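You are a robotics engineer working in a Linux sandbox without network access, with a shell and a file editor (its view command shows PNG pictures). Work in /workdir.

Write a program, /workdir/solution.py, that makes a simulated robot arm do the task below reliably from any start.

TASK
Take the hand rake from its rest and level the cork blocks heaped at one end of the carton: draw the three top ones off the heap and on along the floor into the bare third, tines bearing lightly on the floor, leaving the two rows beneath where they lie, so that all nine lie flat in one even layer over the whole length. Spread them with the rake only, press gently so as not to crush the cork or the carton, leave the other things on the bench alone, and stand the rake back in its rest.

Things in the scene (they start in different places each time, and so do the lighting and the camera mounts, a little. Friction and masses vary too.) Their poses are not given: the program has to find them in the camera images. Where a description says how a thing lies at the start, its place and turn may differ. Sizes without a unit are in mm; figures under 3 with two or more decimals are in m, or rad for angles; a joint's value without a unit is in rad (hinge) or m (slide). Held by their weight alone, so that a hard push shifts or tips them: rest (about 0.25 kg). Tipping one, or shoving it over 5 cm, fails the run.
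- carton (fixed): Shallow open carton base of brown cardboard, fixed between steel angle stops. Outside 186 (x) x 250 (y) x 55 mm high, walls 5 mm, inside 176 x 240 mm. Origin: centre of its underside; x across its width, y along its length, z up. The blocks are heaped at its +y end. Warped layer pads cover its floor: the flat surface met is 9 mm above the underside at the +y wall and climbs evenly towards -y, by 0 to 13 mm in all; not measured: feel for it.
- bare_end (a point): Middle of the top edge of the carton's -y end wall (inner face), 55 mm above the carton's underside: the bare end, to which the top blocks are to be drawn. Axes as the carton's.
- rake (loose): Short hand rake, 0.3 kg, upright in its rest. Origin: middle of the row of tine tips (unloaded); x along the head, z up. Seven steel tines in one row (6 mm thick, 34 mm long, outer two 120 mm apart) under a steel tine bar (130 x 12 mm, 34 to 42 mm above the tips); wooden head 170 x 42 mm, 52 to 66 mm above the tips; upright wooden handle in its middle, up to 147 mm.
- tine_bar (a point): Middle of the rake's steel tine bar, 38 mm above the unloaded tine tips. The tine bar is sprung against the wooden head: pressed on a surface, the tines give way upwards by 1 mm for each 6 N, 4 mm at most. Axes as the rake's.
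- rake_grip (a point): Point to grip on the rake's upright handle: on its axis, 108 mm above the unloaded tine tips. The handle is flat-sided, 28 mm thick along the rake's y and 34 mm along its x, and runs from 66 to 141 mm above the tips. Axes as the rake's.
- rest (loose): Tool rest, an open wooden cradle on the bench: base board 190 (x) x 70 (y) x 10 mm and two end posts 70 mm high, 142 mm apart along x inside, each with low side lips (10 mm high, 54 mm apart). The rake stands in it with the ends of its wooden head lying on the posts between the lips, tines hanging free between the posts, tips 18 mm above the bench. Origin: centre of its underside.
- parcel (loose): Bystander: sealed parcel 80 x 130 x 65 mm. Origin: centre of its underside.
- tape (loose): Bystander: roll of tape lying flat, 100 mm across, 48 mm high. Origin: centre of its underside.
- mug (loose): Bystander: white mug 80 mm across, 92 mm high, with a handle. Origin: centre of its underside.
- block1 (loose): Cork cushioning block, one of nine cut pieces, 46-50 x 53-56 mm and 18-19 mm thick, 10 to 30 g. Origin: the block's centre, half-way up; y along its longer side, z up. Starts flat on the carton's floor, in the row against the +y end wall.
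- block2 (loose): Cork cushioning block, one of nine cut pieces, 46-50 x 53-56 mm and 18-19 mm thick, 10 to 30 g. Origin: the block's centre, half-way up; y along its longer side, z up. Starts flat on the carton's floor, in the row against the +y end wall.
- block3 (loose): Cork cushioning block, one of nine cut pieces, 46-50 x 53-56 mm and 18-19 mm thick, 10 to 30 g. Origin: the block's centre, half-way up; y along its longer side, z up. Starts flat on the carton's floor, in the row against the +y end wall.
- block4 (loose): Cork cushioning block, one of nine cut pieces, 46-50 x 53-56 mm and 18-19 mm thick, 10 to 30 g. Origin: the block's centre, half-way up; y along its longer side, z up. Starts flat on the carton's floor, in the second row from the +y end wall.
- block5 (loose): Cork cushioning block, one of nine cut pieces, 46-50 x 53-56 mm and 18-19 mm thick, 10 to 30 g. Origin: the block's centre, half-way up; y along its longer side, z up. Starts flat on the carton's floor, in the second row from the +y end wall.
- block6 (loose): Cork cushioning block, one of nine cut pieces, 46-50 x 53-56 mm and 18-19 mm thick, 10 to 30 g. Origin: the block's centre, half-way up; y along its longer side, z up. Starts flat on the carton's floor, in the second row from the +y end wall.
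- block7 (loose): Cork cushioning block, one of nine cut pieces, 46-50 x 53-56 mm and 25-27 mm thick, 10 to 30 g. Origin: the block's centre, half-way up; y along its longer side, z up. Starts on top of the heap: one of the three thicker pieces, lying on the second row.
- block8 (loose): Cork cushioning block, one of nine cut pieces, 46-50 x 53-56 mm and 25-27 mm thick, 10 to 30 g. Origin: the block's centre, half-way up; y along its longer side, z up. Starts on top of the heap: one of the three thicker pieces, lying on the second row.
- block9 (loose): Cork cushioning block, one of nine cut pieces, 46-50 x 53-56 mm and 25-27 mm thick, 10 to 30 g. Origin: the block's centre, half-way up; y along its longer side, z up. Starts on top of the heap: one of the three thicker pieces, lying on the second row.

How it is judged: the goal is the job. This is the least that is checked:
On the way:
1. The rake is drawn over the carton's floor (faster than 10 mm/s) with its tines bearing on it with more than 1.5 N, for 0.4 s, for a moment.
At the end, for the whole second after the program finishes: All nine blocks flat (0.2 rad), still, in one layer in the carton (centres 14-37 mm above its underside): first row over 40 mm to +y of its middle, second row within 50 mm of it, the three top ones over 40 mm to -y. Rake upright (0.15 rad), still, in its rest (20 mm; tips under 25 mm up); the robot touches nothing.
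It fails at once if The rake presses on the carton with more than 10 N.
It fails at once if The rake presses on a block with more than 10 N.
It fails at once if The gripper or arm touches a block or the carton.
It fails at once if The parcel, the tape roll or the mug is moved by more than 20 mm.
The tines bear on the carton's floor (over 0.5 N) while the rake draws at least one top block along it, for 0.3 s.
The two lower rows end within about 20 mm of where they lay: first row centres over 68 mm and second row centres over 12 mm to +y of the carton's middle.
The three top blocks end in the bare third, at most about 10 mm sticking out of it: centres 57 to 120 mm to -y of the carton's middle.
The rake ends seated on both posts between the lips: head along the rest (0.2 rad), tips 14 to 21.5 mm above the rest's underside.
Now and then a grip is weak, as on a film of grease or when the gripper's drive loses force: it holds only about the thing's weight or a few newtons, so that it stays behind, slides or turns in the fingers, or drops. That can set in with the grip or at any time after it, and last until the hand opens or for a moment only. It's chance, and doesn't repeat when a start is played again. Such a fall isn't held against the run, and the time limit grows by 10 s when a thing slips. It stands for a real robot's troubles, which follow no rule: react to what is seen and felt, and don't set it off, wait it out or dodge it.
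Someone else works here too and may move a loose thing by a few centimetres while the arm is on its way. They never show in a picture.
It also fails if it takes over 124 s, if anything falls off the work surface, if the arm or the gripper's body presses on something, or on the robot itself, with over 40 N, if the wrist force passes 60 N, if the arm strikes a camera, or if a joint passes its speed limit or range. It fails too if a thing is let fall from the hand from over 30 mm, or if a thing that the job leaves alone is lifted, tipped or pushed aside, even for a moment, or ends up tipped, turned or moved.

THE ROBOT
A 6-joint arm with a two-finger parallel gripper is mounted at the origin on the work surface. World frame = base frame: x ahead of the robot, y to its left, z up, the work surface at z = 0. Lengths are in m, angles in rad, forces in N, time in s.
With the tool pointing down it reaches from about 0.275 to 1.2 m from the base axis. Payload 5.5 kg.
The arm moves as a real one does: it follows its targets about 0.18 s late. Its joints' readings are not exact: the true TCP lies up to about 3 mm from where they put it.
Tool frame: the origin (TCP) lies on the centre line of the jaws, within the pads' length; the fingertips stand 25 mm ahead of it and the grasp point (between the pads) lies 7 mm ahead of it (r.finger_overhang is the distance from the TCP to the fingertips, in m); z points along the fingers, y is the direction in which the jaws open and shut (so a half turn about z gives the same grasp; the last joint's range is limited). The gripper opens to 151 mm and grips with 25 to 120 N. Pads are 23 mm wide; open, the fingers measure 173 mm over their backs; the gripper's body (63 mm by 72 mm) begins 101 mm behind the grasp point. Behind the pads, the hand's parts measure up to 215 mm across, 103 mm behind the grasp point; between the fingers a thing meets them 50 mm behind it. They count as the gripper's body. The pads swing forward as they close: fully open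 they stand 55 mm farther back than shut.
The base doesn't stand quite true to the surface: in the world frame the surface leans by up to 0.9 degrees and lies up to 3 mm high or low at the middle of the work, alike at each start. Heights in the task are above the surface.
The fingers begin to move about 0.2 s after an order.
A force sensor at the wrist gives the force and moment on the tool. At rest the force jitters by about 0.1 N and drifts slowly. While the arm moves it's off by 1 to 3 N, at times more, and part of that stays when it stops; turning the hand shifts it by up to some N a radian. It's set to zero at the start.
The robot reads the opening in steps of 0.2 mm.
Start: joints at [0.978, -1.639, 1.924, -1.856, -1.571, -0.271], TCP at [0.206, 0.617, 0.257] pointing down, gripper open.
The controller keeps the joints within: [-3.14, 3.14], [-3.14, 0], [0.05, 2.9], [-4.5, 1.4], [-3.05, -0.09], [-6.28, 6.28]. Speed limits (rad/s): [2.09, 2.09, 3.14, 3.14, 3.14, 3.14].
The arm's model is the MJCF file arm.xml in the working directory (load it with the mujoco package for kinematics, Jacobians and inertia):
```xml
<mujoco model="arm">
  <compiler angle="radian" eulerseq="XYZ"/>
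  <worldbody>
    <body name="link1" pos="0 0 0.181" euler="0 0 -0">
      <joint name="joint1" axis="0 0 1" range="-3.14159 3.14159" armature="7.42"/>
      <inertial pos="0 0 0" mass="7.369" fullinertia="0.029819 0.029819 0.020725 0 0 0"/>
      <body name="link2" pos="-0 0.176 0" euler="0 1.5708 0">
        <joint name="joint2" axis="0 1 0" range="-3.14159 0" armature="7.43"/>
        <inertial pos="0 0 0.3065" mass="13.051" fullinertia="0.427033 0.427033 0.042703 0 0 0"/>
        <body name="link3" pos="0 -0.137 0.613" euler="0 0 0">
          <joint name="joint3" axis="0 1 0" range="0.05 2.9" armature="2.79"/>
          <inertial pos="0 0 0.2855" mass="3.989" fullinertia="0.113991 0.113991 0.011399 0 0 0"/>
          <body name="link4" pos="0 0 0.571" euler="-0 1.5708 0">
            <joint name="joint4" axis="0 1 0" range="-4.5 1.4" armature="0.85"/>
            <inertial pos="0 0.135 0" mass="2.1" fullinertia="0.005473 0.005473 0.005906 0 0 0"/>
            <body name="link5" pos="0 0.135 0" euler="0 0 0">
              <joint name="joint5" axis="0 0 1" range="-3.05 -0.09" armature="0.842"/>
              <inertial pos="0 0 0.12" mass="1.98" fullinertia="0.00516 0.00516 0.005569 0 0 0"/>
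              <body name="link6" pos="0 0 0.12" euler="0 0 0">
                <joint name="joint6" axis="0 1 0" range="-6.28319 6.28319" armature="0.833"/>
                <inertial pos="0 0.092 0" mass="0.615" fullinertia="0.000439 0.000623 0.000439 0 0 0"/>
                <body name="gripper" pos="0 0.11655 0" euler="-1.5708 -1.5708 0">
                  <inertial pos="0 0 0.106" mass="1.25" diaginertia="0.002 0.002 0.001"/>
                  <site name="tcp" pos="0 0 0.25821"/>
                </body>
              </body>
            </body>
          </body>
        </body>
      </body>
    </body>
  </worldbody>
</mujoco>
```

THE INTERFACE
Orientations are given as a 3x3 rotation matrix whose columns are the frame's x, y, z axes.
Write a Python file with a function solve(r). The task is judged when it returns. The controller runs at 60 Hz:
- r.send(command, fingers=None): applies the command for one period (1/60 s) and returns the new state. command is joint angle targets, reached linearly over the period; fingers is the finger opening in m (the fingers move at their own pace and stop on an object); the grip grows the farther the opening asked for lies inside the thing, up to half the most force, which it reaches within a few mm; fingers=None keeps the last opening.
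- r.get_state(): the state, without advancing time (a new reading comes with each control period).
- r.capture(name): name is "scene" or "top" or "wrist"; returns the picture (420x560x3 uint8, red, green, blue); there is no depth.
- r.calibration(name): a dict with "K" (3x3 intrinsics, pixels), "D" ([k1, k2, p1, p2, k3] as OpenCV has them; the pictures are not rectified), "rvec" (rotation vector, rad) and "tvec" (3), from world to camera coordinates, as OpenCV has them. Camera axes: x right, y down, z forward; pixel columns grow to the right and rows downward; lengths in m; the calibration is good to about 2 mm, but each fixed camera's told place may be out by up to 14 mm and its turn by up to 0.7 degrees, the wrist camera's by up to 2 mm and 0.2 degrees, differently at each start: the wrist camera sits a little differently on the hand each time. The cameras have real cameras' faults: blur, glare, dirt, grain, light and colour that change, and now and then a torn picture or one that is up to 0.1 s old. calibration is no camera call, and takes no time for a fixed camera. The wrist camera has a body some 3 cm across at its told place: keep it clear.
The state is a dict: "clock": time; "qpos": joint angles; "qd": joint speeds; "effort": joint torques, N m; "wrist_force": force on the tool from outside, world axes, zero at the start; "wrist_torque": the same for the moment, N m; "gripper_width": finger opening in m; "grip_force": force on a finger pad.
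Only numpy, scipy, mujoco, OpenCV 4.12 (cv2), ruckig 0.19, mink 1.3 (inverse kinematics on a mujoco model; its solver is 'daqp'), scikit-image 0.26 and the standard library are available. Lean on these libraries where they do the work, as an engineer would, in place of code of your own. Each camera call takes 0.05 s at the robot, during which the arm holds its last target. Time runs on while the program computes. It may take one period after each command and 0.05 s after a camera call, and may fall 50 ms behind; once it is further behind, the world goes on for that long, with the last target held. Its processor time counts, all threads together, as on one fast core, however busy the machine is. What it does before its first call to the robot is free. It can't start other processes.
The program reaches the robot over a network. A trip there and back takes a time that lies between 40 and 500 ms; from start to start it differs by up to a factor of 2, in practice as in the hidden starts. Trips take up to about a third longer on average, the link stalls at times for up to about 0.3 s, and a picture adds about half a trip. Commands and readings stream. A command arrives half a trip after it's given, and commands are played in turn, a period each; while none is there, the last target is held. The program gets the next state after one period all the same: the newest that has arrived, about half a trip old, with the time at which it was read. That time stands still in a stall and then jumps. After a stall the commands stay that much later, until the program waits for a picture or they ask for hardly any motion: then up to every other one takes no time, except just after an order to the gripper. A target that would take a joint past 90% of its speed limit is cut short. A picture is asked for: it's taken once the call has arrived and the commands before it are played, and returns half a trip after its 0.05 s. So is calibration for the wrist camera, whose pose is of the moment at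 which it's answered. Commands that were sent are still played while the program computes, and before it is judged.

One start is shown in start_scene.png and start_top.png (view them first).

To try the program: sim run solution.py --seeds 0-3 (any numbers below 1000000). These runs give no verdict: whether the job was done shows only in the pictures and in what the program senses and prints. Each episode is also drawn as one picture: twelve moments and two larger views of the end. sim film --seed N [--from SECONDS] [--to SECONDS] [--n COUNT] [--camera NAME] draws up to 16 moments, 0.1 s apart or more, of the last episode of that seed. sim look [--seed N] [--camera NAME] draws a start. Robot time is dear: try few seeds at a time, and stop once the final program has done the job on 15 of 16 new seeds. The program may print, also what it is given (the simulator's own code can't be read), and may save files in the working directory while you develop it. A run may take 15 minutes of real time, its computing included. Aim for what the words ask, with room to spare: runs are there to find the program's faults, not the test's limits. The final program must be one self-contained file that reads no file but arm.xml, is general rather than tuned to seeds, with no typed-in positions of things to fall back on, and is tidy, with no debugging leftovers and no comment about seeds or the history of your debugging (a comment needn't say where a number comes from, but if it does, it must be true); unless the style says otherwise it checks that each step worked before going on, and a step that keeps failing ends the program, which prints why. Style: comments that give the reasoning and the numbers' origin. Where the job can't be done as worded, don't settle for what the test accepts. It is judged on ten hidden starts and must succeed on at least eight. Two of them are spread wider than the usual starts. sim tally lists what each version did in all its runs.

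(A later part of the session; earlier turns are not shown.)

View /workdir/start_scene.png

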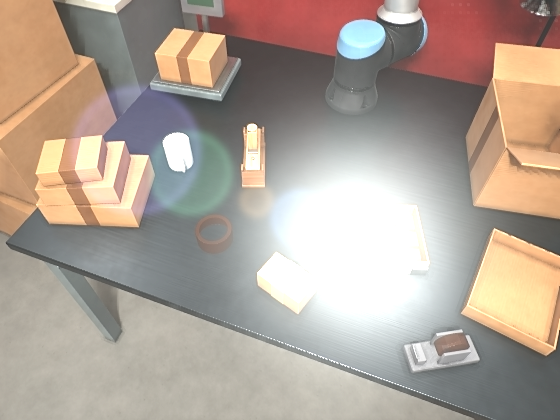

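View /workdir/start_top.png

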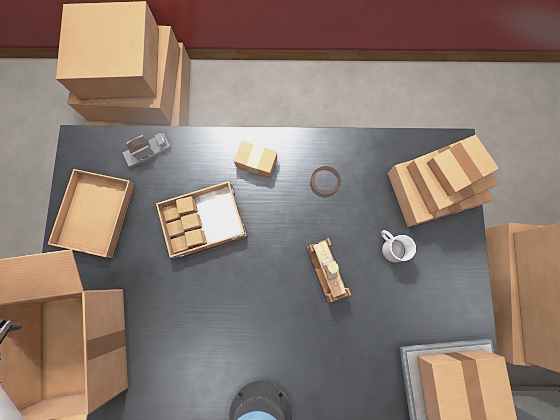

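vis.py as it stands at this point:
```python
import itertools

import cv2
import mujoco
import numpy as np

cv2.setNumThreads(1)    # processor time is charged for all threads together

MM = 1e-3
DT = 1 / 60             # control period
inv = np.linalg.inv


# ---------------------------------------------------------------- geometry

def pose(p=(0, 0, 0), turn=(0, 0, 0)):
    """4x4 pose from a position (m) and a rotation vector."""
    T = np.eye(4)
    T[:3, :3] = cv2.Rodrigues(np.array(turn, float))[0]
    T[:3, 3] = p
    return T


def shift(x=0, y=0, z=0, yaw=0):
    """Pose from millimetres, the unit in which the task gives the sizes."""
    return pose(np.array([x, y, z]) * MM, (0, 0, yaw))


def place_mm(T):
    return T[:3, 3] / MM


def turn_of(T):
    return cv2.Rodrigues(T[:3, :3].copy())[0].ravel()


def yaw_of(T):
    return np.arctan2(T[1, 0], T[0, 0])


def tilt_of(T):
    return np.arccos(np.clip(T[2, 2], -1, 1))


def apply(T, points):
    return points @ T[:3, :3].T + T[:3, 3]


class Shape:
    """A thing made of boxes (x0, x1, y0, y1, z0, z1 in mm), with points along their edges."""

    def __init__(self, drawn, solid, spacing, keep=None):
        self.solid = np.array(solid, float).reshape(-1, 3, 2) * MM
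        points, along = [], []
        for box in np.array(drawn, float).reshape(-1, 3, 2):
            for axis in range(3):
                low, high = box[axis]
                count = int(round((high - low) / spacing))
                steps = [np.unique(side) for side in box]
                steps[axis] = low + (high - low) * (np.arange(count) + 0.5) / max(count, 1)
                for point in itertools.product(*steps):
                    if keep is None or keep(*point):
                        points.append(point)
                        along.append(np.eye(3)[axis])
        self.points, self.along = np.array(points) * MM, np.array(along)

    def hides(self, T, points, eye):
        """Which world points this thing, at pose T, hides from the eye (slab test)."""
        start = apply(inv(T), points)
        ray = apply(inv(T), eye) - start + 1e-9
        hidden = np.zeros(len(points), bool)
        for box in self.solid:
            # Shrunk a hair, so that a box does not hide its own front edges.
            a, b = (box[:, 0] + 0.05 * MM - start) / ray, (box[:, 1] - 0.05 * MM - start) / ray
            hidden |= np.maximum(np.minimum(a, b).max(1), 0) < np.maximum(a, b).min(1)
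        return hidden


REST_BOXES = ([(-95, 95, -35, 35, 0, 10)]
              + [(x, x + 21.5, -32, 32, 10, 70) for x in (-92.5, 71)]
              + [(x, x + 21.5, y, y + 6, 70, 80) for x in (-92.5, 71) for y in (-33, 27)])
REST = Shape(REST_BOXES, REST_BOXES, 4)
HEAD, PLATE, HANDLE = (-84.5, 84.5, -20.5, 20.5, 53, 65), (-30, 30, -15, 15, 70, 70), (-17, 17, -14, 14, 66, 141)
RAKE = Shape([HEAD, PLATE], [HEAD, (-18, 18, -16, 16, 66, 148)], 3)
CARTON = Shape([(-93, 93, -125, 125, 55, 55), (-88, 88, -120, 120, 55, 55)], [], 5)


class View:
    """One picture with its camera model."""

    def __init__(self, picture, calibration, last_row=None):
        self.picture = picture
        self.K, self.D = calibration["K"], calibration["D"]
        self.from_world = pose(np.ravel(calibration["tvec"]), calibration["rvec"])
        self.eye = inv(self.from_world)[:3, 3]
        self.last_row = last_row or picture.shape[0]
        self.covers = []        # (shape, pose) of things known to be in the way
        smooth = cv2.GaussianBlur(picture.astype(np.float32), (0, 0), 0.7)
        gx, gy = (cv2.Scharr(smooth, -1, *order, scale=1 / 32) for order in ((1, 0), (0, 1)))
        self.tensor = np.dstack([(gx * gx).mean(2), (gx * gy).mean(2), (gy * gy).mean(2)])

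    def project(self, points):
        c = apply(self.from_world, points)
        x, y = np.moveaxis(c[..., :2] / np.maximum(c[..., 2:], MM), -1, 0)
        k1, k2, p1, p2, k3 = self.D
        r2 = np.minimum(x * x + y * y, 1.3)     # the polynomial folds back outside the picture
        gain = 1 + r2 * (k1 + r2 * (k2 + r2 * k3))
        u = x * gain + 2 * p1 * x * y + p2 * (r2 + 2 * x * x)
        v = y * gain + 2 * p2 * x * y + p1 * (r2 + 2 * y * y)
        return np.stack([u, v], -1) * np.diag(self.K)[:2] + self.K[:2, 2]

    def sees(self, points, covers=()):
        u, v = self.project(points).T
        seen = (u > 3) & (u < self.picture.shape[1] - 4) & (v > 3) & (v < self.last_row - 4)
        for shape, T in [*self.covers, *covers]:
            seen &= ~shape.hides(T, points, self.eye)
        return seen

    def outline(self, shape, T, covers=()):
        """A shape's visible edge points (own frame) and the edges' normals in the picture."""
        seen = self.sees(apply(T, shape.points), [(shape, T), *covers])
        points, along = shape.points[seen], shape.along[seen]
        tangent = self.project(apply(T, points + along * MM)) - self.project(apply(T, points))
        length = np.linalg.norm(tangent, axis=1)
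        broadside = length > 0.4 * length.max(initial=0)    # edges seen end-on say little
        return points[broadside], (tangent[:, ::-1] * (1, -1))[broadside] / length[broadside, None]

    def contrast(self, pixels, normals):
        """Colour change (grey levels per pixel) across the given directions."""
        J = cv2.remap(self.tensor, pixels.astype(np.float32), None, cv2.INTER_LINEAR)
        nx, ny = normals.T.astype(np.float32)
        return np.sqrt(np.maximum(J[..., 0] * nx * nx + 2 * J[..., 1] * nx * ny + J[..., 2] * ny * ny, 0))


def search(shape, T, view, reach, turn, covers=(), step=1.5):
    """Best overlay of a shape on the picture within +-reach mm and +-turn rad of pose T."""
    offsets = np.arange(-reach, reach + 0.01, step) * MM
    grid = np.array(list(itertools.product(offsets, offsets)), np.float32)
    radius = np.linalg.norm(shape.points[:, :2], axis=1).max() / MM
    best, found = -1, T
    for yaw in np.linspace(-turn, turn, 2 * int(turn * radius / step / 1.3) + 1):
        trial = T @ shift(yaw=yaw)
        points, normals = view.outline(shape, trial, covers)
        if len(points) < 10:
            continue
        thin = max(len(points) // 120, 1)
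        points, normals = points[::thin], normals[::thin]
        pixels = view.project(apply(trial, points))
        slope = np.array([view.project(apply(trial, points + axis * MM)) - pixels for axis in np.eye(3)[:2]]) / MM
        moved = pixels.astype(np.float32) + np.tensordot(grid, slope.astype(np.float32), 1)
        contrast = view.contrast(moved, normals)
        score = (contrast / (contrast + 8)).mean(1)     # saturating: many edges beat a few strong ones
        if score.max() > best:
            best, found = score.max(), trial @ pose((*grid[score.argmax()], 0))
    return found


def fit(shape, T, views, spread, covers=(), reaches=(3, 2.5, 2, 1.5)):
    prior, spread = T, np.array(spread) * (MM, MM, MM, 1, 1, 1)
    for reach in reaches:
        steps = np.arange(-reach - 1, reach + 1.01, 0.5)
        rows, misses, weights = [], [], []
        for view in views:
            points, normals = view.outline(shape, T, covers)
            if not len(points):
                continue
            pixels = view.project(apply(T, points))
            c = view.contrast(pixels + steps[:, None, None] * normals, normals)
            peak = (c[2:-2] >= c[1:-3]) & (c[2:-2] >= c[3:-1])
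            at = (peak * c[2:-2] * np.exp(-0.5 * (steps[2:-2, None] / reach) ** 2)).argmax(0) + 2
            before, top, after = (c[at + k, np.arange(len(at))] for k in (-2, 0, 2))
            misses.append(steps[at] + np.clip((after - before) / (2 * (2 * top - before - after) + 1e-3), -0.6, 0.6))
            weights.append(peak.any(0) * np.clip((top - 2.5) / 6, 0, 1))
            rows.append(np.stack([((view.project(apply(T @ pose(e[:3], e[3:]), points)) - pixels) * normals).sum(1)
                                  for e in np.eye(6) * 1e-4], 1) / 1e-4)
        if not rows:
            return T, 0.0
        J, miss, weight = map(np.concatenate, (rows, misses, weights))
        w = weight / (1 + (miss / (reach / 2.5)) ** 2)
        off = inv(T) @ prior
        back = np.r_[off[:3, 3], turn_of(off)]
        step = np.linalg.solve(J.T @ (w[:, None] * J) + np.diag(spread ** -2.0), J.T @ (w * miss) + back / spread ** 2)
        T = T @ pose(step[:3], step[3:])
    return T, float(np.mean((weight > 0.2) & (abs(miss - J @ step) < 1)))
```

```bash
cd /workdir; cat > solution.py <<'E'
"""Level the cork blocks in the carton with the hand rake.

1. A fixed camera finds the carton and the rest roughly; the wrist camera then
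   measures them by fitting their known edges to the picture.
2. The rake is taken, and the carton's floor is felt at two places for height and slope.
3. The tines sweep just above the lower rows, so that only the top blocks come along.
4. The tines go down into the gap this opens and draw the blocks on along the floor.
5. The rest is found afresh and the rake is stood back in it.

Poses are 4x4 matrices in metres. Plain numbers are in mm, as the task gives the
sizes, and in rad, N and s.
"""
import itertools
from collections import deque, namedtuple

import cv2
import mujoco
import numpy as np

cv2.setNumThreads(1)    # processor time is charged for all threads together

MM = 1e-3
DT = 1 / 60             # control period
inv = np.linalg.inv

SEAT = 18               # tine tips above the rest's underside when the rake is seated
GRIP = 108              # grip point above the tine tips
JAWS_OPEN = 70          # 21 mm to spare on each side of the 28 mm handle
JAWS_SHUT = 14          # far enough inside the handle for the full 60 N
JAWS_EMPTY = 21         # half-way between shut and the handle: below it nothing is held
CARRY = 112             # tips clear the tallest bystander, the 92 mm mug, by 20 mm
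OVER_HEAP = 80          # the heap is at most 15 + 19 + 27 = 61 mm high
SWEEP = 21.5            # above the floor: over the lower rows (19), under the top blocks' 25
SPRING = 6.0            # N/mm, the sprung tine bar
BEARING = 3.8           # N on the floor: well above 1.5, and with friction about half the 10 allowed
TINE = 3                # half a tine's thickness
END_WALL = 120          # inner faces of the end walls, from the carton's middle
LANES = (-56, 0, 56)    # three blocks abreast share the 176 mm width


class Failed(Exception):
    """A step that cannot be made to work; the text says why."""


class Slipped(Exception):
    """The rake is no longer held as it was gripped."""


# ---------------------------------------------------------------- geometry

def pose(p=(0, 0, 0), turn=(0, 0, 0)):
    """Pose from a position (m) and a rotation vector."""
    T = np.eye(4)
    T[:3, :3] = cv2.Rodrigues(np.array(turn, float))[0]
    T[:3, 3] = p
    return T


def shift(x=0, y=0, z=0, yaw=0):
    """Pose from millimetres and a turn about z."""
    return pose(np.array([x, y, z]) * MM, (0, 0, yaw))


def place_of(T):
    return T[:3, 3] / MM


def turn_of(T):
    return cv2.Rodrigues(T[:3, :3].copy())[0].ravel()


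def apply(T, points):
    return points @ T[:3, :3].T + T[:3, 3]


def outward(T):
    """T or its half turn, whichever has x pointing ahead: the wrist then turns least."""
    return T if T[0, 0] >= 0 else T @ shift(yaw=np.pi)


def runs(mask):
    """(first, one past last) index of each stretch of True."""
    return np.flatnonzero(np.diff(np.r_[0, mask, 0])).reshape(-1, 2)


DOWN = pose(turn=(np.pi, 0, 0))
# The tool in the rake's frame; the grasp point lies 7 mm ahead of the TCP. The pads go on the
# handle's y faces, so that they take the moment of raking by their shape, not by friction.
GRASP = shift(z=GRIP + 7) @ DOWN


class Shape:
    """A thing made of boxes (x0, x1, y0, y1, z0, z1), with points along their edges."""

    def __init__(self, drawn, solid, spacing):
        self.solid = np.array(solid, float).reshape(-1, 3, 2) * MM
        points, axes = [], []
        for box, axis in itertools.product(np.array(drawn, float).reshape(-1, 3, 2), range(3)):
            low, high = box[axis]
            count = round((high - low) / spacing)
            steps = [np.unique(side) for side in box]
            steps[axis] = low + (high - low) * (np.arange(count) + 0.5) / max(count, 1)
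            points += itertools.product(*steps)
            axes += [axis] * (len(points) - len(axes))
        self.points, self.axes = np.array(points) * MM, np.array(axes)

    def hides(self, T, points, eye):
        """Which world points this thing, at pose T, hides from the eye (slab test)."""
        start = apply(inv(T), points)
        ray = apply(inv(T), eye) - start + 1e-9
        hidden = np.zeros(len(points), bool)
        for box in self.solid:
            # Shrunk by a hair, so that a box does not hide its own front edges.
            a, b = (box[:, 0] + 0.05 * MM - start) / ray, (box[:, 1] - 0.05 * MM - start) / ray
            hidden |= np.maximum(np.minimum(a, b).max(1), 0) < np.maximum(a, b).min(1)
        return hidden

    def apart(self, A, B):
        """The farthest that any of its points moves between two poses."""
        return np.linalg.norm(apply(A, self.points) - apply(B, self.points), axis=1).max() / MM


# Sizes are the task's. What it leaves out (the posts' and lips' outer faces, the steel plate under
# the handle, and how far the head's rounded edges seem set in) was measured in wrist pictures.
REST_BOXES = ([(-95, 95, -35, 35, 0, 10)]
              + [(x, x + 21.5, -32, 32, 10, 70) for x in (-92.5, 71)]
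              + [(x, x + 21.5, y, y + 6, 70, 80) for x in (-92.5, 71) for y in (-33, 27)])
REST = Shape(REST_BOXES, REST_BOXES, 4)
HEAD = (-84.5, 84.5, -20.5, 20.5, 53, 65)
PLATE = (-30, 30, -15, 15, 70, 70)
RAKE = Shape([HEAD, PLATE], [HEAD, (-18, 18, -16, 16, 66, 148)], 3)
CARTON = Shape([(-93, 93, -125, 125, 55, 55), (-88, 88, -120, 120, 55, 55)], [], 5)    # its rim


# ---------------------------------------------------------------- vision

ON_BENCH = (9, 9, 4, 0.008, 0.008, 0.1)     # how far x, y, z and the turns may be from a first guess
GOOD_FIT = 0.55                             # share of a shape's edge points that must meet an edge


class View:
    """One picture with its camera model."""

    def __init__(self, picture, calibration, camera=None, tool=None):
        self.picture, self.K, self.D = picture, calibration["K"], calibration["D"]
        self.from_world = extrinsics(calibration) if camera is None else inv(camera)
        self.eye = inv(self.from_world)[:3, 3]
        # The corner of the fingertips nearest to the wrist camera: half a pad out, 25 mm ahead.
        self.fingertips = None if tool is None else self.project((tool @ shift(12, 0, 25))[:3, 3])
        self.smooth = cv2.GaussianBlur(picture.astype(np.float32), (0, 0), 0.7)
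        gx, gy = (cv2.Scharr(self.smooth, -1, *order, scale=1 / 32) for order in ((1, 0), (0, 1)))
        self.tensor = np.dstack([(gx * gx).mean(2), (gx * gy).mean(2), (gy * gy).mean(2)])

    def project(self, points):
        """As cv2.projectPoints, but for arrays of any shape and without its costly Jacobian."""
        c = apply(self.from_world, points)
        x, y = np.moveaxis(c[..., :2] / np.maximum(c[..., 2:], MM), -1, 0)
        k1, k2, p1, p2, k3 = self.D
        r2 = np.minimum(x * x + y * y, 1.3)     # the polynomial folds back outside the picture
        gain = 1 + r2 * (k1 + r2 * (k2 + r2 * k3))
        u = x * gain + 2 * p1 * x * y + p2 * (r2 + 2 * x * x)
        v = y * gain + 2 * p2 * x * y + p1 * (r2 + 2 * y * y)
        return np.stack([u, v], -1) * np.diag(self.K)[:2] + self.K[:2, 2]

    def colours(self, points):
        """The picture resampled at a grid of world points."""
        return cv2.remap(self.smooth, self.project(points).astype(np.float32), None, cv2.INTER_LINEAR)

    def outline(self, shape, T, covers=()):
        """A shape's visible edge points (own frame), their edges' normals in the picture, their axes.

        covers lists (shape, pose) of other things that may be in the way.
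        """
        world = apply(T, shape.points)
        pixels = self.project(world)
        u, v = pixels.T
        seen = (u > 3) & (u < self.picture.shape[1] - 4) & (v > 3) & (v < self.picture.shape[0] - 4)
        if self.fingertips is not None:     # the hand fills the picture below them, but for a slot
            du, dv = (pixels - self.fingertips).T
            seen &= (dv < 0) | ((abs(du) < 26) & (dv > 30) & (dv < 112))
        for other, where in [(shape, T), *covers]:
            seen &= ~other.hides(where, world, self.eye)
        tangent = self.project(world + T[:3, shape.axes].T * MM) - pixels
        length = np.linalg.norm(tangent, axis=1)
        seen &= length > 0.4 * np.median(length)    # edges seen end-on say little
        return shape.points[seen], (tangent[:, ::-1] * (1, -1))[seen] / length[seen, None], shape.axes[seen]

    def contrast(self, pixels, normals):
        """Colour change (grey levels per pixel) along the given normals."""
        J = cv2.remap(self.tensor, pixels.astype(np.float32), None, cv2.INTER_LINEAR)
        nx, ny = normals.T.astype(np.float32)
        return np.sqrt(np.maximum(J[..., 0] * (nx * nx) + J[..., 1] * (2 * nx * ny) + J[..., 2] * (ny * ny), 0))


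def extrinsics(calibration):
    return pose(np.ravel(calibration["tvec"]), calibration["rvec"])


def brownness(colours):
    """About 0 for the grey bench and the white pads and 0.2 to 0.6 for card, wood and cork, lit or shaded."""
    return (colours[..., 0] - colours[..., 2]) / (colours[..., 0] + 20)


def likely_places(view, shape):
    """The three poses on the bench where the colours best match the carton or the rest, best first."""
    cell = 5
    X, Y = np.meshgrid(np.arange(0, 1200, cell), np.arange(-800, 800, cell), indexing="ij")
    colours = view.colours(np.dstack([X, Y, np.full(X.shape, 50)]) * MM)    # both are about this high
    brown = np.clip((brownness(colours) - 0.04) / 0.12, 0, 1)
    white = np.clip((colours.min(2) - 120) / 80, 0, 1) * (1 - brown)
    U, V = np.meshgrid(*[np.arange(-180, 181, cell)] * 2, indexing="ij")

    def mean(image, area):
        return cv2.filter2D(image, -1, (area / area.sum()).astype(np.float32))

    def match(yaw):
        x, y = U * np.cos(yaw) + V * np.sin(yaw), V * np.cos(yaw) - U * np.sin(yaw)

        def box(a, b):
            return (abs(x) < a) & (abs(y) < b)

        if shape is CARTON:     # brown rim, cork in one half, white pads in the other, bench around
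            return ((mean(brown, box(95, 127) & ~box(86, 118)) + mean(brown, box(93, 125) & (y > 15))
                     + mean(white, box(70, 100) & (y < -15))) / 3 - 0.6 * mean(brown, box(118, 150) & ~box(103, 135)))
        # wood right out to both ends, bench around
        return ((mean(brown, box(92, 30)) + mean(brown, box(92, 30) & (abs(x) > 65))) / 2
                - mean(brown, box(120, 60) & ~box(103, 43)))

    yaws = np.radians(np.arange(-180, 180, 8) if shape is CARTON else np.arange(-90, 90, 6))
    scores = np.array([match(yaw) for yaw in yaws])
    radius = np.hypot(X, Y)
    best = np.where((radius > 340) & (radius < 1000) & (X > 180) & (abs(Y) < 620), scores.max(0), -9)
    places = []
    for _ in range(3):
        i, j = np.unravel_index(best.argmax(), best.shape)
        places.append((best[i, j], shift(X[i, j], Y[i, j], 0, yaws[scores[:, i, j].argmax()])))
        best[np.hypot(X - X[i, j], Y - Y[i, j]) < 130] = -9
    return places


def search(shape, T, view, reach, turn, covers=(), step=2):
    """(score, pose) of a shape's best overlay on the picture, within reach in x and y and turn about z of T."""
    offsets = np.arange(-reach, reach + 0.01, step) * MM
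    grid = np.array(list(itertools.product(offsets, offsets)), np.float32)
    radius = np.linalg.norm(shape.points[:, :2], axis=1).max() / MM
    count = int(turn * radius / step / 1.3)
    best = (0, T)
    for yaw in np.arange(-count, count + 1) * turn / max(count, 1):
        trial = T @ shift(yaw=yaw)
        outline = view.outline(shape, trial, covers)
        if len(outline[0]) < 20:
            continue
        points, normals, axes = (part[::len(part) // 150 + 1] for part in outline)
        pixels = view.project(apply(trial, points))
        slope = np.array([view.project(apply(trial, points + e * MM)) - pixels for e in np.eye(3)[:2]]) / MM
        contrast = view.contrast(pixels.astype(np.float32) + np.tensordot(grid, slope.astype(np.float32), 1), normals)
        # Saturating, so that many edges beat a few strong ones; the few short edges count extra,
        # as only they keep a long thing from sliding along itself.
        weight = np.bincount(axes)[axes].astype(np.float32) ** -0.5
        score = contrast / (contrast + 8) @ weight / weight.sum()
        if score.max() > best[0]:
            best = (score.max(), trial @ pose((*grid[score.argmax()], 0)))
    return best


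def fit(shape, T, view, spread, covers=()):
    """Pull a shape onto the nearest edges (robust Gauss-Newton, T as prior); returns (quality, pose).

    Quality is the share of points within a pixel of an edge: the worse of the x and the y edges.
    """
    prior, stiffness = T, (np.array(spread) * (MM, MM, MM, 1, 1, 1)) ** -2.0
    for reach in (3, 2.5, 2, 1.5):      # pixels
        points, normals, axes = view.outline(shape, T, covers)
        if min(np.bincount(axes, minlength=2)[:2]) < 5:
            return 0, T
        pixels = view.project(apply(T, points))
        steps = np.arange(-reach - 1, reach + 1.01, 0.5)
        c = view.contrast(pixels + steps[:, None, None] * normals, normals)
        peak = (c[2:-2] >= c[1:-3]) & (c[2:-2] >= c[3:-1])
        at = (peak * c[2:-2] * np.exp(-0.5 * (steps[2:-2, None] / reach) ** 2)).argmax(0) + 2
        before, top, after = (c[at + k, np.arange(len(at))] for k in (-2, 0, 2))
        miss = steps[at] + np.clip((after - before) / np.maximum(4 * top - 2 * (before + after), 1e-3), -0.6, 0.6)
        trust = peak.any(0) * np.clip((top - 1.5) / 6, 0, 1)    # grain alone gives 1 or 2 levels a pixel
        J = np.stack([((view.project(apply(T @ pose(e[:3], e[3:]), points)) - pixels) * normals).sum(1)
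                      for e in np.eye(6) * 1e-4], 1) / 1e-4
        weight = trust / (1 + (2.5 * miss / reach) ** 2)
        back = inv(T) @ prior
        step = np.linalg.solve(J.T @ (weight[:, None] * J) + np.diag(stiffness),
                               J.T @ (weight * miss) + stiffness * np.r_[back[:3, 3], turn_of(back)])
        T = T @ pose(step[:3], step[3:])
    met = (trust > 0.2) & (abs(miss - J @ step) < 1)
    return min(met[axes == axis].mean() for axis in (0, 1)), T


def best_of(results):
    return max(results, key=lambda result: result[0])


def locate(shape, guess, view, reach, turn, covers=()):
    """(quality, pose) of a thing standing near the guess."""
    near = search(shape, guess, view, reach, turn, covers)[1]
    # The bench's height is some mm unsure: enough to snap onto a neighbouring edge, so try three.
    return best_of(fit(shape, search(shape, near @ shift(z=z), view, 6, 0.03, covers, 1.5)[1], view, ON_BENCH, covers)
                   for z in (0, -5, 5))


def rake_in_hand(view, expected):
    """(quality, pose) of the rake between the pads, which let it slide along z and turn about y."""
    def refine(T):
        return fit(RAKE, T, view, (2, 2, 4, 0.002, 0.004, 0.01))

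    result = refine(expected)
    if result[0] > 0.7:
        return result
    trials = [search(RAKE, expected @ shift(z=GRIP) @ pose(turn=(0, pitch, 0)) @ shift(z=slide - GRIP), view, 2, 0)
              for slide in range(-51, 13, 3) for pitch in np.arange(-8, 9) * 0.05]
    trials.sort(key=lambda trial: -trial[0])
    return best_of([result] + [refine(T) for _, T in trials[:8]])


class Floor(namedtuple("Floor", "middle slope")):
    """The pads' surface in the carton's frame."""

    def at(self, y):
        return self.middle + self.slope * y


# Along the carton's y. edge: where the cork lying against the +y wall ends; rear, length: of the
# block lying apart beyond it (nan if none); each for the three lanes. gap: (high, low) ends of the
# first strip of floor that is bare under all the tines, or None.
Layout = namedtuple("Layout", "edge rear length gap")


def read_layout(view, carton, floor):
    """Tell cork from the white pads, on a 1 mm grid over the floor from inside the second row onwards."""
    xs, ys = np.arange(-70, 71), np.arange(24, 1 - END_WALL, -1)
    X, Y = np.meshgrid(xs, ys, indexing="ij")
    brown = cv2.blur(brownness(view.colours(apply(carton, np.dstack([X, Y, floor.at(Y)]) * MM))), (3, 3))
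    pad_level, cork_level = np.percentile(brown, (10, 93))
    if cork_level - pad_level < 0.08:
        return None
    cork = brown > pad_level + 0.45 * (cork_level - pad_level)
    _, eye_y, eye_z = apply(inv(carton), view.eye) / MM

    def far_face(y, thickness):
        """A face turned away from the camera shows by its top edge, which seems farther off than it is."""
        return y + max(eye_y - y, 0) * thickness / (eye_z - floor.at(y))

    lanes = []
    for x in LANES:
        pieces = [(a, b) for a, b in runs(cork[abs(xs - x) <= 12].mean(0) > 0.5) if b - a > 8]
        if not pieces or pieces[0][0] > 4:      # the second row must be there
            return None
        edge, rear, length = far_face(ys[pieces[0][1] - 1], 18.5), np.nan, np.nan
        if len(pieces) > 1:
            rear = ys[pieces[1][0]]
            length = rear - far_face(ys[pieces[-1][1] - 1], 26)
        lanes.append((edge, rear, length))
    gaps = [(far_face(ys[a], 18.5), ys[b - 1]) for a, b in runs(cork[abs(xs) <= 66].sum(0) < 4) if b - a > 4]
    return Layout(*np.array(lanes).T, gaps[0] if gaps else None)


# ---------------------------------------------------------------- motion

class Arm:
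    """Straight-line tool motion, the wrist camera and the force sensor."""

    def __init__(self, robot):
        self.model = mujoco.MjModel.from_xml_path("arm.xml")
        self.data = mujoco.MjData(self.model)
        self.robot = robot
        self.state = robot.get_state()
        self.joints = self.state["qpos"].copy()
        self.target = self.forward(self.joints)
        self.forces = deque([self.state["wrist_force"]], maxlen=30)
        self.watch = None       # called after every period; may raise
        # Asking for the wrist camera's pose costs a network trip, so its mount is worked out once.
        self.lens = robot.calibration("wrist")
        self.mount = inv(self.target) @ inv(extrinsics(self.lens))

    def forward(self, joints):
        self.data.qpos[:] = joints
        mujoco.mj_kinematics(self.model, self.data)
        T = np.eye(4)
        T[:3, :3], T[:3, 3] = self.data.site_xmat[0].reshape(3, 3), self.data.site_xpos[0]
        return T

    def inverse(self, T):
        """Newton's method from the last target, which keeps the arm on the same branch."""
        joints, J = self.joints.copy(), np.zeros((6, 6))
        low, high = self.model.jnt_range.T
        for _ in range(12):
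            now = self.forward(joints)
            error = np.r_[T[:3, 3] - now[:3, 3], np.cross(now[:3, :3].T, T[:3, :3].T).sum(0) / 2]
            if abs(error).max() < 1e-6 and np.all((joints > low + 0.02) & (joints < high - 0.02)):
                return joints
            mujoco.mj_comPos(self.model, self.data)
            mujoco.mj_jacSite(self.model, self.data, J[:3], J[3:], 0)
            joints += np.linalg.solve(J, error)
        raise Failed(f"the arm cannot reach {place_of(T).round()} mm")

    def tool(self):
        """The tool's pose in the newest reading, taken at the same moment as the newest force."""
        return self.forward(self.state["qpos"])

    def force(self, periods=3):
        return np.mean(list(self.forces)[-periods:], axis=0)

    def opening(self):
        return self.state["gripper_width"] / MM

    def step(self, T=None, jaws=None):
        if T is not None:
            self.joints, self.target = self.inverse(T), T
        self.state = self.robot.send(self.joints, None if jaws is None else jaws * MM)
        self.forces.append(self.state["wrist_force"])
        if self.watch:
            self.watch()

    def wait(self, seconds, until=lambda: False):
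        """Hold still for a time on the robot's clock, so that a stalled link does not count."""
        end = self.state["clock"] + seconds
        while self.state["clock"] < end and not until():
            self.step()
        return until()

    def settle(self):
        self.step()
        self.wait(2.5, lambda: abs(self.state["qpos"] - self.joints).max() < 2e-4)     # about 0.15 mm

    def move(self, T, speed=350, accel=800):
        """Minimum-jerk move, whose peak speed is 1.875 d/t and peak acceleration 5.8 d/t^2."""
        start = self.target
        travel, turn = T[:3, 3] - start[:3, 3], turn_of(T @ inv(start))
        distance, angle = np.linalg.norm(travel) / MM, np.linalg.norm(turn)
        seconds = max(1.875 * distance / speed, np.sqrt(5.8 * distance / accel),
                      1.875 * angle / 1.3, np.sqrt(5.8 * angle / 4))        # 1.3 rad/s, 4 rad/s^2
        for u in np.linspace(0, 1, int(seconds / DT) + 2)[1:]:
            share = u ** 3 * (10 - 15 * u + 6 * u * u)
            between = pose(start[:3, 3] + share * travel, share * turn)
            between[:3, :3] = between[:3, :3] @ start[:3, :3]
            self.step(between)

    def rise_to(self, height):
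        """Straight up, if the TCP is lower."""
        self.move(shift(z=max(height - place_of(self.target)[2], 0)) @ self.target)

    def look(self):
        self.settle()
        return View(self.robot.capture("wrist"), self.lens, self.target @ self.mount, self.target)

    def tare(self):
        """The force reading at rest: its offset changes with every move, so each touch takes its own."""
        self.settle()
        self.wait(0.25)
        return self.force(12)


# ---------------------------------------------------------------- the job

class Job:
    def __init__(self, robot):
        self.robot, self.arm = robot, Arm(robot)
        self.carton = self.rest = self.rake = None      # world poses; the rake's when last seen lying
        self.hold = None                                # the rake's pose in the tool's frame while it is held
        self.floor = Floor(9 + 13 / 4, -13 / 480)       # half the greatest climb, until it has been felt
        self.floor_felt = self.drawn = self.levelled = False
        self.layout = None
        self.sweeps = 0

    def say(self, text):
        print(f"{self.arm.state['clock']:5.1f} s  {text}")

    # -- finding things

    def look_over(self, T, aside=0):
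        """The camera sits 88 mm out along the tool's x: from here it has the thing clear of the fingers."""
        self.arm.move(outward(T) @ shift(-68, aside, 235) @ DOWN, 500, 1200)
        return self.arm.look()

    def find(self, name, measure, guesses):
        """Go over each guess in turn until the wrist camera confirms one, from nearly overhead."""
        for _, guess in sorted(guesses, key=lambda place: -place[0])[:4]:
            for aside in (0, 60, -60):      # glare moves with the viewpoint
                quality, T = measure(guess, self.look_over(guess, aside))
                if quality < 0.3 and aside:
                    break
                if quality > GOOD_FIT and np.linalg.norm(place_of(T) - place_of(guess)) < 30:
                    self.say(f"{name} at {place_of(T).round(1)} mm (fit {quality:.2f})")
                    return T
                if quality > GOOD_FIT:
                    guess = T
        raise Failed(f"the {name} was not found")

    def measure_carton(self, guess, view):
        quality, T = locate(CARTON, guess, view, 40, 0.14)
        for turned in (T, T @ shift(yaw=np.pi)):    # the rim alone does not tell the ends apart
            self.layout = read_layout(view, turned, self.floor)
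            if self.layout and self.layout.gap:
                return quality, turned
        return 0, T

    def measure_rake_in_rest(self, guess, view):
        """(quality, the rest's pose); notes the rake's. The reach allows for their having been moved."""
        quality, self.rake = locate(RAKE, guess @ shift(z=SEAT), view, 64, 0.35)
        rest_quality, rest = locate(REST, self.rake @ shift(z=-SEAT), view, 12, 0.12, [(RAKE, self.rake)])
        # Many of the rest's edges part like-coloured faces, so fewer of them show.
        return min(quality, rest_quality + 0.15), rest

    def survey_bench(self):
        views = [View(self.robot.capture(name), self.robot.calibration(name)) for name in ("top", "scene")]
        cartons, rests = ([place for view in views for place in likely_places(view, shape)] for shape in (CARTON, REST))
        # The hand starts among tall boxes, so it leaves upwards and crosses high.
        self.arm.rise_to(330)
        self.arm.move(outward(best_of(cartons)[1]) @ shift(-68, 0, 300) @ DOWN, 600, 1200)
        self.carton = self.find("carton", self.measure_carton, cartons)
        self.arm.step(jaws=JAWS_OPEN)
        self.rest = self.find("rest with the rake", self.measure_rake_in_rest, rests)

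    # -- holding the rake

    def held_pose(self):
        return self.arm.target @ self.hold

    def carry(self, T, speed=350):
        """Bring the rake to a pose."""
        self.arm.move(T @ inv(self.hold), speed)

    def lift(self, height):
        """Straight up until the tips are at a height."""
        self.carry(shift(z=max(height - place_of(self.held_pose())[2], 0)) @ self.held_pose())

    def watch_grip(self):
        if self.arm.opening() < JAWS_EMPTY:
            self.rake, self.hold, self.arm.watch = self.arm.tool() @ self.hold, None, None
            raise Slipped("the rake has left the fingers")

    def measure_hold(self, view):
        """How far the rake has moved in the fingers. Under 1.5 mm counts as noise; more is taken over."""
        expected = self.held_pose()
        quality, T = rake_in_hand(view, expected)
        if quality < GOOD_FIT or RAKE.apart(T, expected) > 1.5:     # one picture may be torn: ask another
            quality, T = rake_in_hand(self.arm.look(), expected)
        moved = RAKE.apart(T, expected)
        if quality < 0.4:
            raise Slipped("the rake is not seen where it was gripped")
        if moved <= 1.5:
            return 0
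        self.hold = inv(self.arm.target) @ T
        return moved

    def check_hold(self):
        """Take a picture, and go on only if the rake sits as it did: every height rests on that."""
        view = self.arm.look()
        moved = self.measure_hold(view)
        if moved:
            raise Slipped(f"the rake has moved {moved:.1f} mm in the fingers")
        return view

    def let_go(self):
        self.hold = self.arm.watch = None
        self.arm.step(jaws=JAWS_OPEN)
        if not self.arm.wait(3, lambda: self.arm.opening() > JAWS_OPEN - 6):
            raise Failed("the gripper does not open")

    def close_jaws(self):
        """True if they shut firmly on something."""
        self.arm.step(jaws=JAWS_SHUT)
        self.arm.wait(2.5, lambda: self.arm.opening() < 36)
        self.arm.wait(0.25)
        return self.arm.opening() > JAWS_EMPTY and self.arm.state["grip_force"] > 20

    def take_rake(self):
        for _ in range(4):
            if self.reach_for_handle() and self.grip_and_try():
                return
            self.let_go()
            self.arm.rise_to(215)
            self.rest = self.find("rest with the rake", self.measure_rake_in_rest, [(1, self.rest)])
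        raise Failed("the rake could not be gripped")

    def reach_for_handle(self):
        """Look again with the fingertips just above the handle, and around it: it may have been moved."""
        for above in (70, 0):
            self.arm.move(self.rake @ shift(z=above) @ GRASP)
            quality, T = locate(RAKE, self.rake, self.arm.look(), 8, 0.05)
            if quality < 0.45 or RAKE.apart(T, self.rake) > 5:
                self.say("the rake is not where it was seen")
                return False
        return True

    def grip_and_try(self):
        """Grip, and lift by 8 mm: a rake that stays behind is then still between the lips."""
        if not self.close_jaws():
            self.say("no firm grip on the handle")
            return False
        self.arm.move(shift(z=8) @ self.arm.target)
        expected = self.arm.target @ inv(GRASP)
        quality, T = rake_in_hand(self.arm.look(), expected)
        off = place_of(inv(expected) @ T)
        if quality < GOOD_FIT or abs(off[2]) > 4:
            self.say("the rake did not come along")
            self.arm.move(shift(z=-7) @ self.arm.target)
            return False
        self.hold, self.arm.watch = inv(self.arm.target) @ T, self.watch_grip
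        self.say(f"rake gripped, {off.round(1)} mm from where it was meant (fit {quality:.2f})")
        return True

    def touch_down(self, depth, lead=0.8, threshold=1.2):
        """Lower the rake along its z until it bears. Returns (its pose at first touch or None, the tare).

        Readings come late, so the target never runs more than `lead` ahead of the newest pose known
        to be free. However the link stalls, the tines then press with at most threshold + lead * SPRING.
        """
        start, tare, sunk = self.held_pose(), self.arm.tare(), 0
        end = self.arm.state["clock"] + 3 + 1.5 * depth / lead
        while self.arm.state["clock"] < end:
            reached = -place_of(inv(start) @ self.arm.tool() @ self.hold)[2]
            load = (self.arm.force() - tare)[2]
            if load > threshold:
                self.arm.step(start @ shift(z=-reached - 0.25) @ inv(self.hold))
                sunk, load = reached + 0.25, (self.arm.tare() - tare)[2]
                if load > threshold:    # it lasts at rest, so it was no jolt
                    return start @ shift(z=load / SPRING - sunk), tare
            elif reached > depth:
                break
            else:
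                sunk = max(sunk, min(sunk + 3 * lead * DT, reached + lead))
                self.arm.step(start @ shift(z=-sunk) @ inv(self.hold))
        return None, tare

    # -- raking

    def in_carton(self, y, z):
        """The rake upright and square on the carton's centre line."""
        return outward(self.carton @ shift(0, y, z))

    def enter(self, y, z):
        """Over the heap to y, and down to z. The hold is checked last thing before going down."""
        self.lift(OVER_HEAP + place_of(self.carton)[2])
        self.carry(self.in_carton(y, max(place_of(inv(self.carton) @ self.held_pose())[2], OVER_HEAP)))
        self.check_hold()
        self.carry(self.in_carton(y, z), 150)

    def feel(self, y, highest, lowest):
        """The floor's height at y, and the tare. Leaves the tines bearing on it."""
        self.carry(self.in_carton(y, highest))
        touch, tare = self.touch_down(highest - lowest)
        if touch is None:
            self.check_hold()
            raise Failed("the carton's floor was not felt where it should be")
        return place_of(inv(self.carton) @ touch)[2], tare

    def feel_floor(self):
        """Two touches, as far apart as the bare floor allows with the 42 mm head clear of heap and wall."""
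        near, far = self.layout.gap[0] - 24, self.layout.gap[1] + 32
        if near - far < 20:
            raise Failed("too little of the floor is bare to feel its slope")
        steepest = 13 / 240
        highest = 9 + steepest * (END_WALL - near) + 5      # 5 mm for the camera's error in height
        self.enter(near, highest)
        z_near, _ = self.feel(near, highest, 9 - 5)
        highest = z_near + steepest * (near - far) + 1.5
        self.carry(self.in_carton(near, highest))
        self.check_hold()
        z_far, _ = self.feel(far, highest, z_near - 2.5)
        self.carry(self.in_carton(far, z_far + 3))
        self.check_hold()
        slope = (z_near - z_far) / (near - far)
        self.floor, self.floor_felt = Floor(z_near - slope * near, slope), True
        self.say(f"floor {self.floor.at(END_WALL):.1f} mm high at the heap's wall, climbing {-240 * slope:.1f} mm")

    def stroke(self, start, end, height, speed):
        """Draw the tines from y = start to end at a height above the floor, then ease them off the cork."""
        self.enter(start, self.floor.at(start) + height + 1.5)
        self.carry(self.in_carton(end, self.floor.at(end) + height), speed)
        self.carry(self.in_carton(end + 3 * np.sign(start - end), self.floor.at(end) + height + 1))

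    def sweep_heap(self):
        """Push the top blocks off the second row, which ends near y = 7, and open a gap behind them."""
        if self.sweeps == 3:
            raise Failed("the top blocks do not come clear of the second row")
        # Going in close to the end wall leaves some 35 mm behind the top blocks. A brisk stroke
        # gets them farther over the edge before they tip, so that they land flatter.
        self.stroke(END_WALL - 18, -14 - 10 * self.sweeps, SWEEP, 110)
        self.sweeps += 1

    def draw_along_floor(self, start, end):
        """Draw from y = start to end at 20 mm/s with the tines bearing on the floor."""
        self.enter(start, self.floor.at(start) + 3)
        height, tare = self.feel(start, self.floor.at(start) + 3, self.floor.at(start) - 4)
        floor = Floor(height - self.floor.slope * start, self.floor.slope)
        y, speed, error, loads = start, 0, 0, []
        while y > end:
            speed = min(speed + 80 * DT, 20, np.sqrt(2 * 80 * (y - end)) + 1)   # ramps of 80 mm/s^2
            y -= speed * DT
            self.arm.step(self.in_carton(y, floor.at(y) + error - BEARING / SPRING) @ inv(self.hold))
            # Pose and force of one reading tell where the floor really is, however old the reading,
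            # so this correction cannot oscillate with the delay. It may add 2.4 N at most.
            _, y_read, z_read = place_of(inv(self.carton) @ self.arm.tool() @ self.hold)
            force = self.carton[:3, :3].T @ (self.arm.force() - tare)
            error += 0.05 * (z_read + force[2] / SPRING - floor.at(y_read) - error)
            error = max(error, -0.4)
            if y_read < start - 3:
                loads.append(force[2])
            if force[1] > 6:    # friction and the cork's weight come to under half of that
                self.say("the blocks resist: stopping the stroke")
                y = y_read
                break
        self.carry(self.in_carton(y + 3, floor.at(y) + 3))
        borne = np.count_nonzero(np.array(loads) > 2) * DT
        self.drawn = self.drawn or borne > 0.7
        self.say(f"drawn to y = {y:.0f} mm, bearing for {borne:.1f} s with up to {max(loads, default=0):.1f} N")

    def inspect(self):
        """Look at the blocks from over the heap's end, where the rake hides only the first row."""
        self.lift(OVER_HEAP + place_of(self.carton)[2])
        for y, z in ((72, 95), (110, 130), (85, 180)):
            self.carry(self.in_carton(y, z) @ shift(x=-60))
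            layout = read_layout(self.check_hold(), self.carton, self.floor)
            if layout:
                self.say(f"second row ends at y = {layout.edge.round()}, top blocks begin at {layout.rear} "
                         f"and are {layout.length.round()} mm long")
                return layout
        raise Failed("the blocks cannot be made out")

    def level(self):
        """Make whichever stroke the blocks need, and look again, until they lie as they should."""
        for _ in range(7):
            layout, self.layout = self.layout or self.inspect(), None
            high, low = layout.gap or (0, 0)
            between = (high + low) / 2
            if np.isnan(layout.rear).any() or low < layout.rear.max() - 10 or high - low < 2 * TINE + 8:
                self.sweep_heap()
            elif layout.edge.min() < -6:
                # The second row was dragged along: back to y = 3, short of the 8 at which it could jam.
                self.stroke(between, 3 - TINE, 6, 30)
            elif layout.length.min() < 43:
                # A block stands on end: a push near its top lays it flat.
                self.stroke(between, max(layout.rear[layout.length.argmin()] - 28, -60), 38, 40)
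            elif layout.rear.max() > -40 or not self.drawn:
                # Tines at -50 put the blocks' centres at -80, mid-way along the bare third. A block
                # lying askew is longer, and must still stop 4 mm short of the wall.
                end = max(-50, -END_WALL + 4 + layout.length.max() + TINE)
                self.draw_along_floor(max(between, high - 14), end)
            else:
                self.levelled = True
                return
        raise Failed("the blocks do not come to lie in one even layer")

    # -- putting the rake back

    def find_empty_rest(self):
        """Look past the held rake, first from the side it comes from; the rest may have been moved."""
        side = np.sign(place_of(inv(self.rest) @ self.held_pose())[1]) or 1
        for aside in (85 * side, -85 * side, 130 * side):
            self.carry(self.rest @ shift(-62, aside, CARRY + 8))
            view = self.arm.look()
            self.measure_hold(view)
            quality, T = locate(REST, self.rest, view, 60, 0.35, [(RAKE, self.held_pose())])
            self.say(f"rest at {place_of(T).round(1)} mm (fit {quality:.2f})")
            if quality > 0.4:
                moved, self.rest = REST.apart(T, self.rest), T
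                if moved < 15:
                    return
        raise Failed("the empty rest was not found")

    def put_back(self):
        for _ in range(3):
            self.lift(CARRY)
            self.find_empty_rest()
            # The tine bar has 6 mm to spare at each post: one more look, with the tips just above the lips.
            self.carry(self.rest @ shift(z=CARRY - 10))
            view = self.arm.look()
            self.measure_hold(view)
            quality, T = locate(REST, self.rest, view, 8, 0.05, [(RAKE, self.held_pose())])
            if quality < 0.25:
                self.say("the rest is not where it was seen")
                continue
            self.carry(self.rest @ shift(z=CARRY - 10))
            self.carry(self.rest @ shift(z=SEAT + 13), 100)     # the head 3 mm above the lips
            touch, _ = self.touch_down(13 + 5, lead=1.3, threshold=2)
            height = np.nan if touch is None else place_of(inv(self.rest) @ touch)[2]
            self.say(f"rake bears on the rest with its tips {height:.1f} mm up")
            if not height > SEAT + 7:       # on a lip it would be 10 mm high
                self.let_go()
                self.arm.rise_to(215)
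                return
        raise Failed("the rake does not go into its rest")

    def seated(self):
        """Whether the rake lies between the lips, which leave it 6 mm each way."""
        self.rest = self.find("rest with the rake", self.measure_rake_in_rest, [(1, self.rest)])
        off = inv(self.rest @ shift(z=SEAT)) @ self.rake
        self.say(f"rake lies {place_of(off).round(1)} mm from the middle of its seat")
        return np.all(abs(place_of(off)) < (9, 7.5, 5)) and np.linalg.norm(turn_of(off)) < 0.1

    def run(self):
        self.survey_bench()
        for _ in range(5):
            try:
                if self.hold is None:
                    self.take_rake()
                    if not self.levelled:
                        self.lift(CARRY)
                        if not self.floor_felt:
                            self.feel_floor()
                        self.level()
                # A rake that has slipped comes here too: the rest sets it upright for a fresh grip.
                self.put_back()
                if self.seated() and self.levelled:
                    return
            except Slipped as slip:
                self.say(slip)
                if self.hold is None:
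                    raise Failed("the rake was dropped")
        raise Failed("the rake keeps slipping or will not seat")


def solve(r):
    job = Job(r)
    try:
        job.run()
        job.say("done: the blocks lie in one layer and the rake is in its rest")
    except Failed as reason:
        job.say(f"stopped: {reason}")
E
cat > harness.txt <<'E'

_solve=solve
def solve(r):
    import pickle,sys
    L=[];P=[];J=[]
    class R:
        def __getattr__(s,n):return getattr(r,n)
        def send(s,q,f=None):
            st=r.send(q,HOOK(J[0],f));L.append((q,st));return st
        def capture(s,n):
            im=r.capture(n);j=J[0];P.append(dict(n=n,im=im,t=j.arm.state['clock'],cal=j.arm.lens if n=='wrist' else r.calibration(n),tool=j.arm.target,mount=j.arm.mount,who=sys._getframe(2).f_code.co_name+'<'+sys._getframe(3).f_code.co_name,hold=j.hold,carton=j.carton,rest=j.rest,rake=j.rake,floor=tuple(j.floor)));return im
    o=Job.run
    def run(s):J.append(s);o(s)
    Job.run=run
    try:_solve(R())
    finally:
        tag='%04d'%(abs(r.calibration('top')['tvec'][1])*1e7%10000);print('log',tag)
        pickle.dump((L,P),open('data/%s_%s.pkl'%(PREFIX,tag),'wb'))
PREFIX='run'
def HOOK(j,f):return f
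E
cat solution.py harness.txt > dev.py; time sim run dev.py --seeds 0-3
```

```text
seed 0: stopped at 124.01 s: out of time (124.01 s, 3.82 s of it while the program computed)
  peaks (forces smoothed over 0.04 s; joint_speed as a share of its limit): {'wrist_N': 9.81, 'joint_speed': 0.38}
  printed:
      7.2 s  carton at [550.1 171.5   4.5] mm (fit 0.66)
     10.3 s  rest with the rake at [ 662.5 -234.4    0.9] mm (fit 0.76)
     12.5 s  the rake is not where it was seen
     14.7 s  rest with the rake at [ 662.7 -234.3    1.5] mm (fit 0.72)
     23.3 s  rake gripped, [ 0.6  0.3 -0.2] mm from where it was meant (fit 0.88)
     42.3 s  the rake has moved 12.7 mm in the fingers
     51.2 s  rest at [ 663.6 -234.4    1.9] mm (fit 0.67)
     68.3 s  rake bears on the rest with its tips 20.9 mm up
     71.3 s  rest with the rake at [ 663.3 -234.5    2.5] mm (fit 0.75)
     71.3 s  rake lies [0.3 0.2 1.2] mm from the middle of its seat
     80.1 s  rake gripped, [0.6 0.3 0. ] mm from where it was meant (fit 0.78)
     99.4 s  the rake has moved 12.3 mm in the fingers
    108.3 s  rest at [ 663.6 -234.6    1.9] mm (fit 0.69)
seed 1: stopped at 124.01 s: out of time (124.01 s, 1.96 s of it while the program computed)
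  peaks (forces smoothed over 0.04 s; joint_speed as a share of its limit): {'wrist_N': 15.96, 'joint_speed': 0.51}
  printed:
      6.8 s  carton at [593.8 251.2   4.4] mm (fit 0.87)
      9.8 s  rest with the rake at [ 507.1 -196.     2.2] mm (fit 0.77)
     19.1 s  rake gripped, [0.8 1.5 0. ] mm from where it was meant (fit 0.73)
     41.0 s  the rake has moved 1.9 mm in the fingers
     46.9 s  rest at [ 506.8 -195.7    3. ] mm (fit 0.71)
     65.5 s  rake bears on the rest with its tips 19.1 mm up
     68.6 s  rest with the rake at [ 507.1 -196.     4. ] mm (fit 0.83)
     68.6 s  rake lies [ 0.2 -0.5 -0.7] mm from the middle of its seat
     77.8 s  rake gripped, [-0.2  1.7 -1.1] mm from where it was meant (fit 0.85)
    107.6 s  floor 10.0 mm high at the heap's wall, climbing 3.9 mm
    120.0 s  second row ends at y = [6. 6. 7.], top blocks begin at [-18. -18. -17.] and are [49. 51. 51.] mm long
seed 2: stopped at 124.01 s: out of time (124.01 s, 2.63 s of it while the program computed)
  peaks (forces smoothed over 0.04 s; joint_speed as a share of its limit): {'wrist_N': 11.5, 'joint_speed': 0.43}
  printed:
      6.8 s  carton at [541.2 222.2   4. ] mm (fit 0.97)
      9.8 s  rest with the rake at [ 603.2 -246.9    2.1] mm (fit 0.92)
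     17.7 s  rake gripped, [0.4 0.3 0.9] mm from where it was meant (fit 0.76)
     37.6 s  the rake has moved 8.0 mm in the fingers
     43.7 s  rest at [ 602.5 -246.8    1.6] mm (fit 0.76)
     56.5 s  rake bears on the rest with its tips 18.7 mm up
     59.3 s  rest with the rake at [ 603.1 -247.     2.1] mm (fit 0.83)
     59.3 s  rake lies [-0.8 -0.1 -0.3] mm from the middle of its seat
     67.2 s  rake gripped, [0.3 0.3 0. ] mm from where it was meant (fit 0.74)
     76.4 s  the rake has moved 1.6 mm in the fingers
     84.2 s  rest at [ 603.  -246.8    2.7] mm (fit 0.76)
     97.2 s  rake bears on the rest with its tips 19.5 mm up
     99.9 s  rest with the rake at [ 603.3 -247.1    2.1] mm (fit 0.86)
     99.9 s  rake lies [-1.2 -0.1 -0. ] mm from the middle of its seat
    107.9 s  rake gripped, [0.5 0.2 0.2] mm from where it was meant (fit 0.71)
seed 3: ran (103.32 s, 2.09 s of it while the program computed)
  peaks (forces smoothed over 0.04 s; joint_speed as a share of its limit): {'wrist_N': 6.35, 'joint_speed': 0.54}
  printed:
      6.8 s  carton at [464.  193.3   6. ] mm (fit 0.83)
      9.8 s  rest with the rake at [ 596.1 -173.7    3.1] mm (fit 0.84)
     18.8 s  rake gripped, [0.8 0.8 1.4] mm from where it was meant (fit 0.81)
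     48.1 s  floor 12.8 mm high at the heap's wall, climbing 0.3 mm
     60.4 s  second row ends at y = [5. 5. 6.], top blocks begin at [-18. -18. -17.] and are [49. 50. 51.] mm long
     74.2 s  drawn to y = -50 mm, bearing for 1.6 s with up to 3.4 N
     78.4 s  second row ends at y = [6. 5. 6.], top blocks begin at [-53. -53. -52.] and are [53. 53. 54.] mm long
     83.8 s  rest at [ 595.6 -173.2    3.5] mm (fit 0.75)
     97.9 s  rake bears on the rest with its tips 20.9 mm up
    101.0 s  rest with the rake at [ 596.  -173.6    3.4] mm (fit 0.87)
    101.0 s  rake lies [-0.7  0.5  1.6] mm from the middle of its seat
    101.0 s  done: the blocks lie in one layer and the rake is in its rest
    log 2303
seed 0 drawn, picture: /workdir/pics/film_12_0.png
seed 1 drawn, picture: /workdir/pics/film_12_1.png
seed 2 drawn, picture: /workdir/pics/film_12_2.png
seed 3 drawn, picture: /workdir/pics/film_12_3.png
4 run

real	1m47.023s
user	0m0.030s
sys	0m0.000s
```

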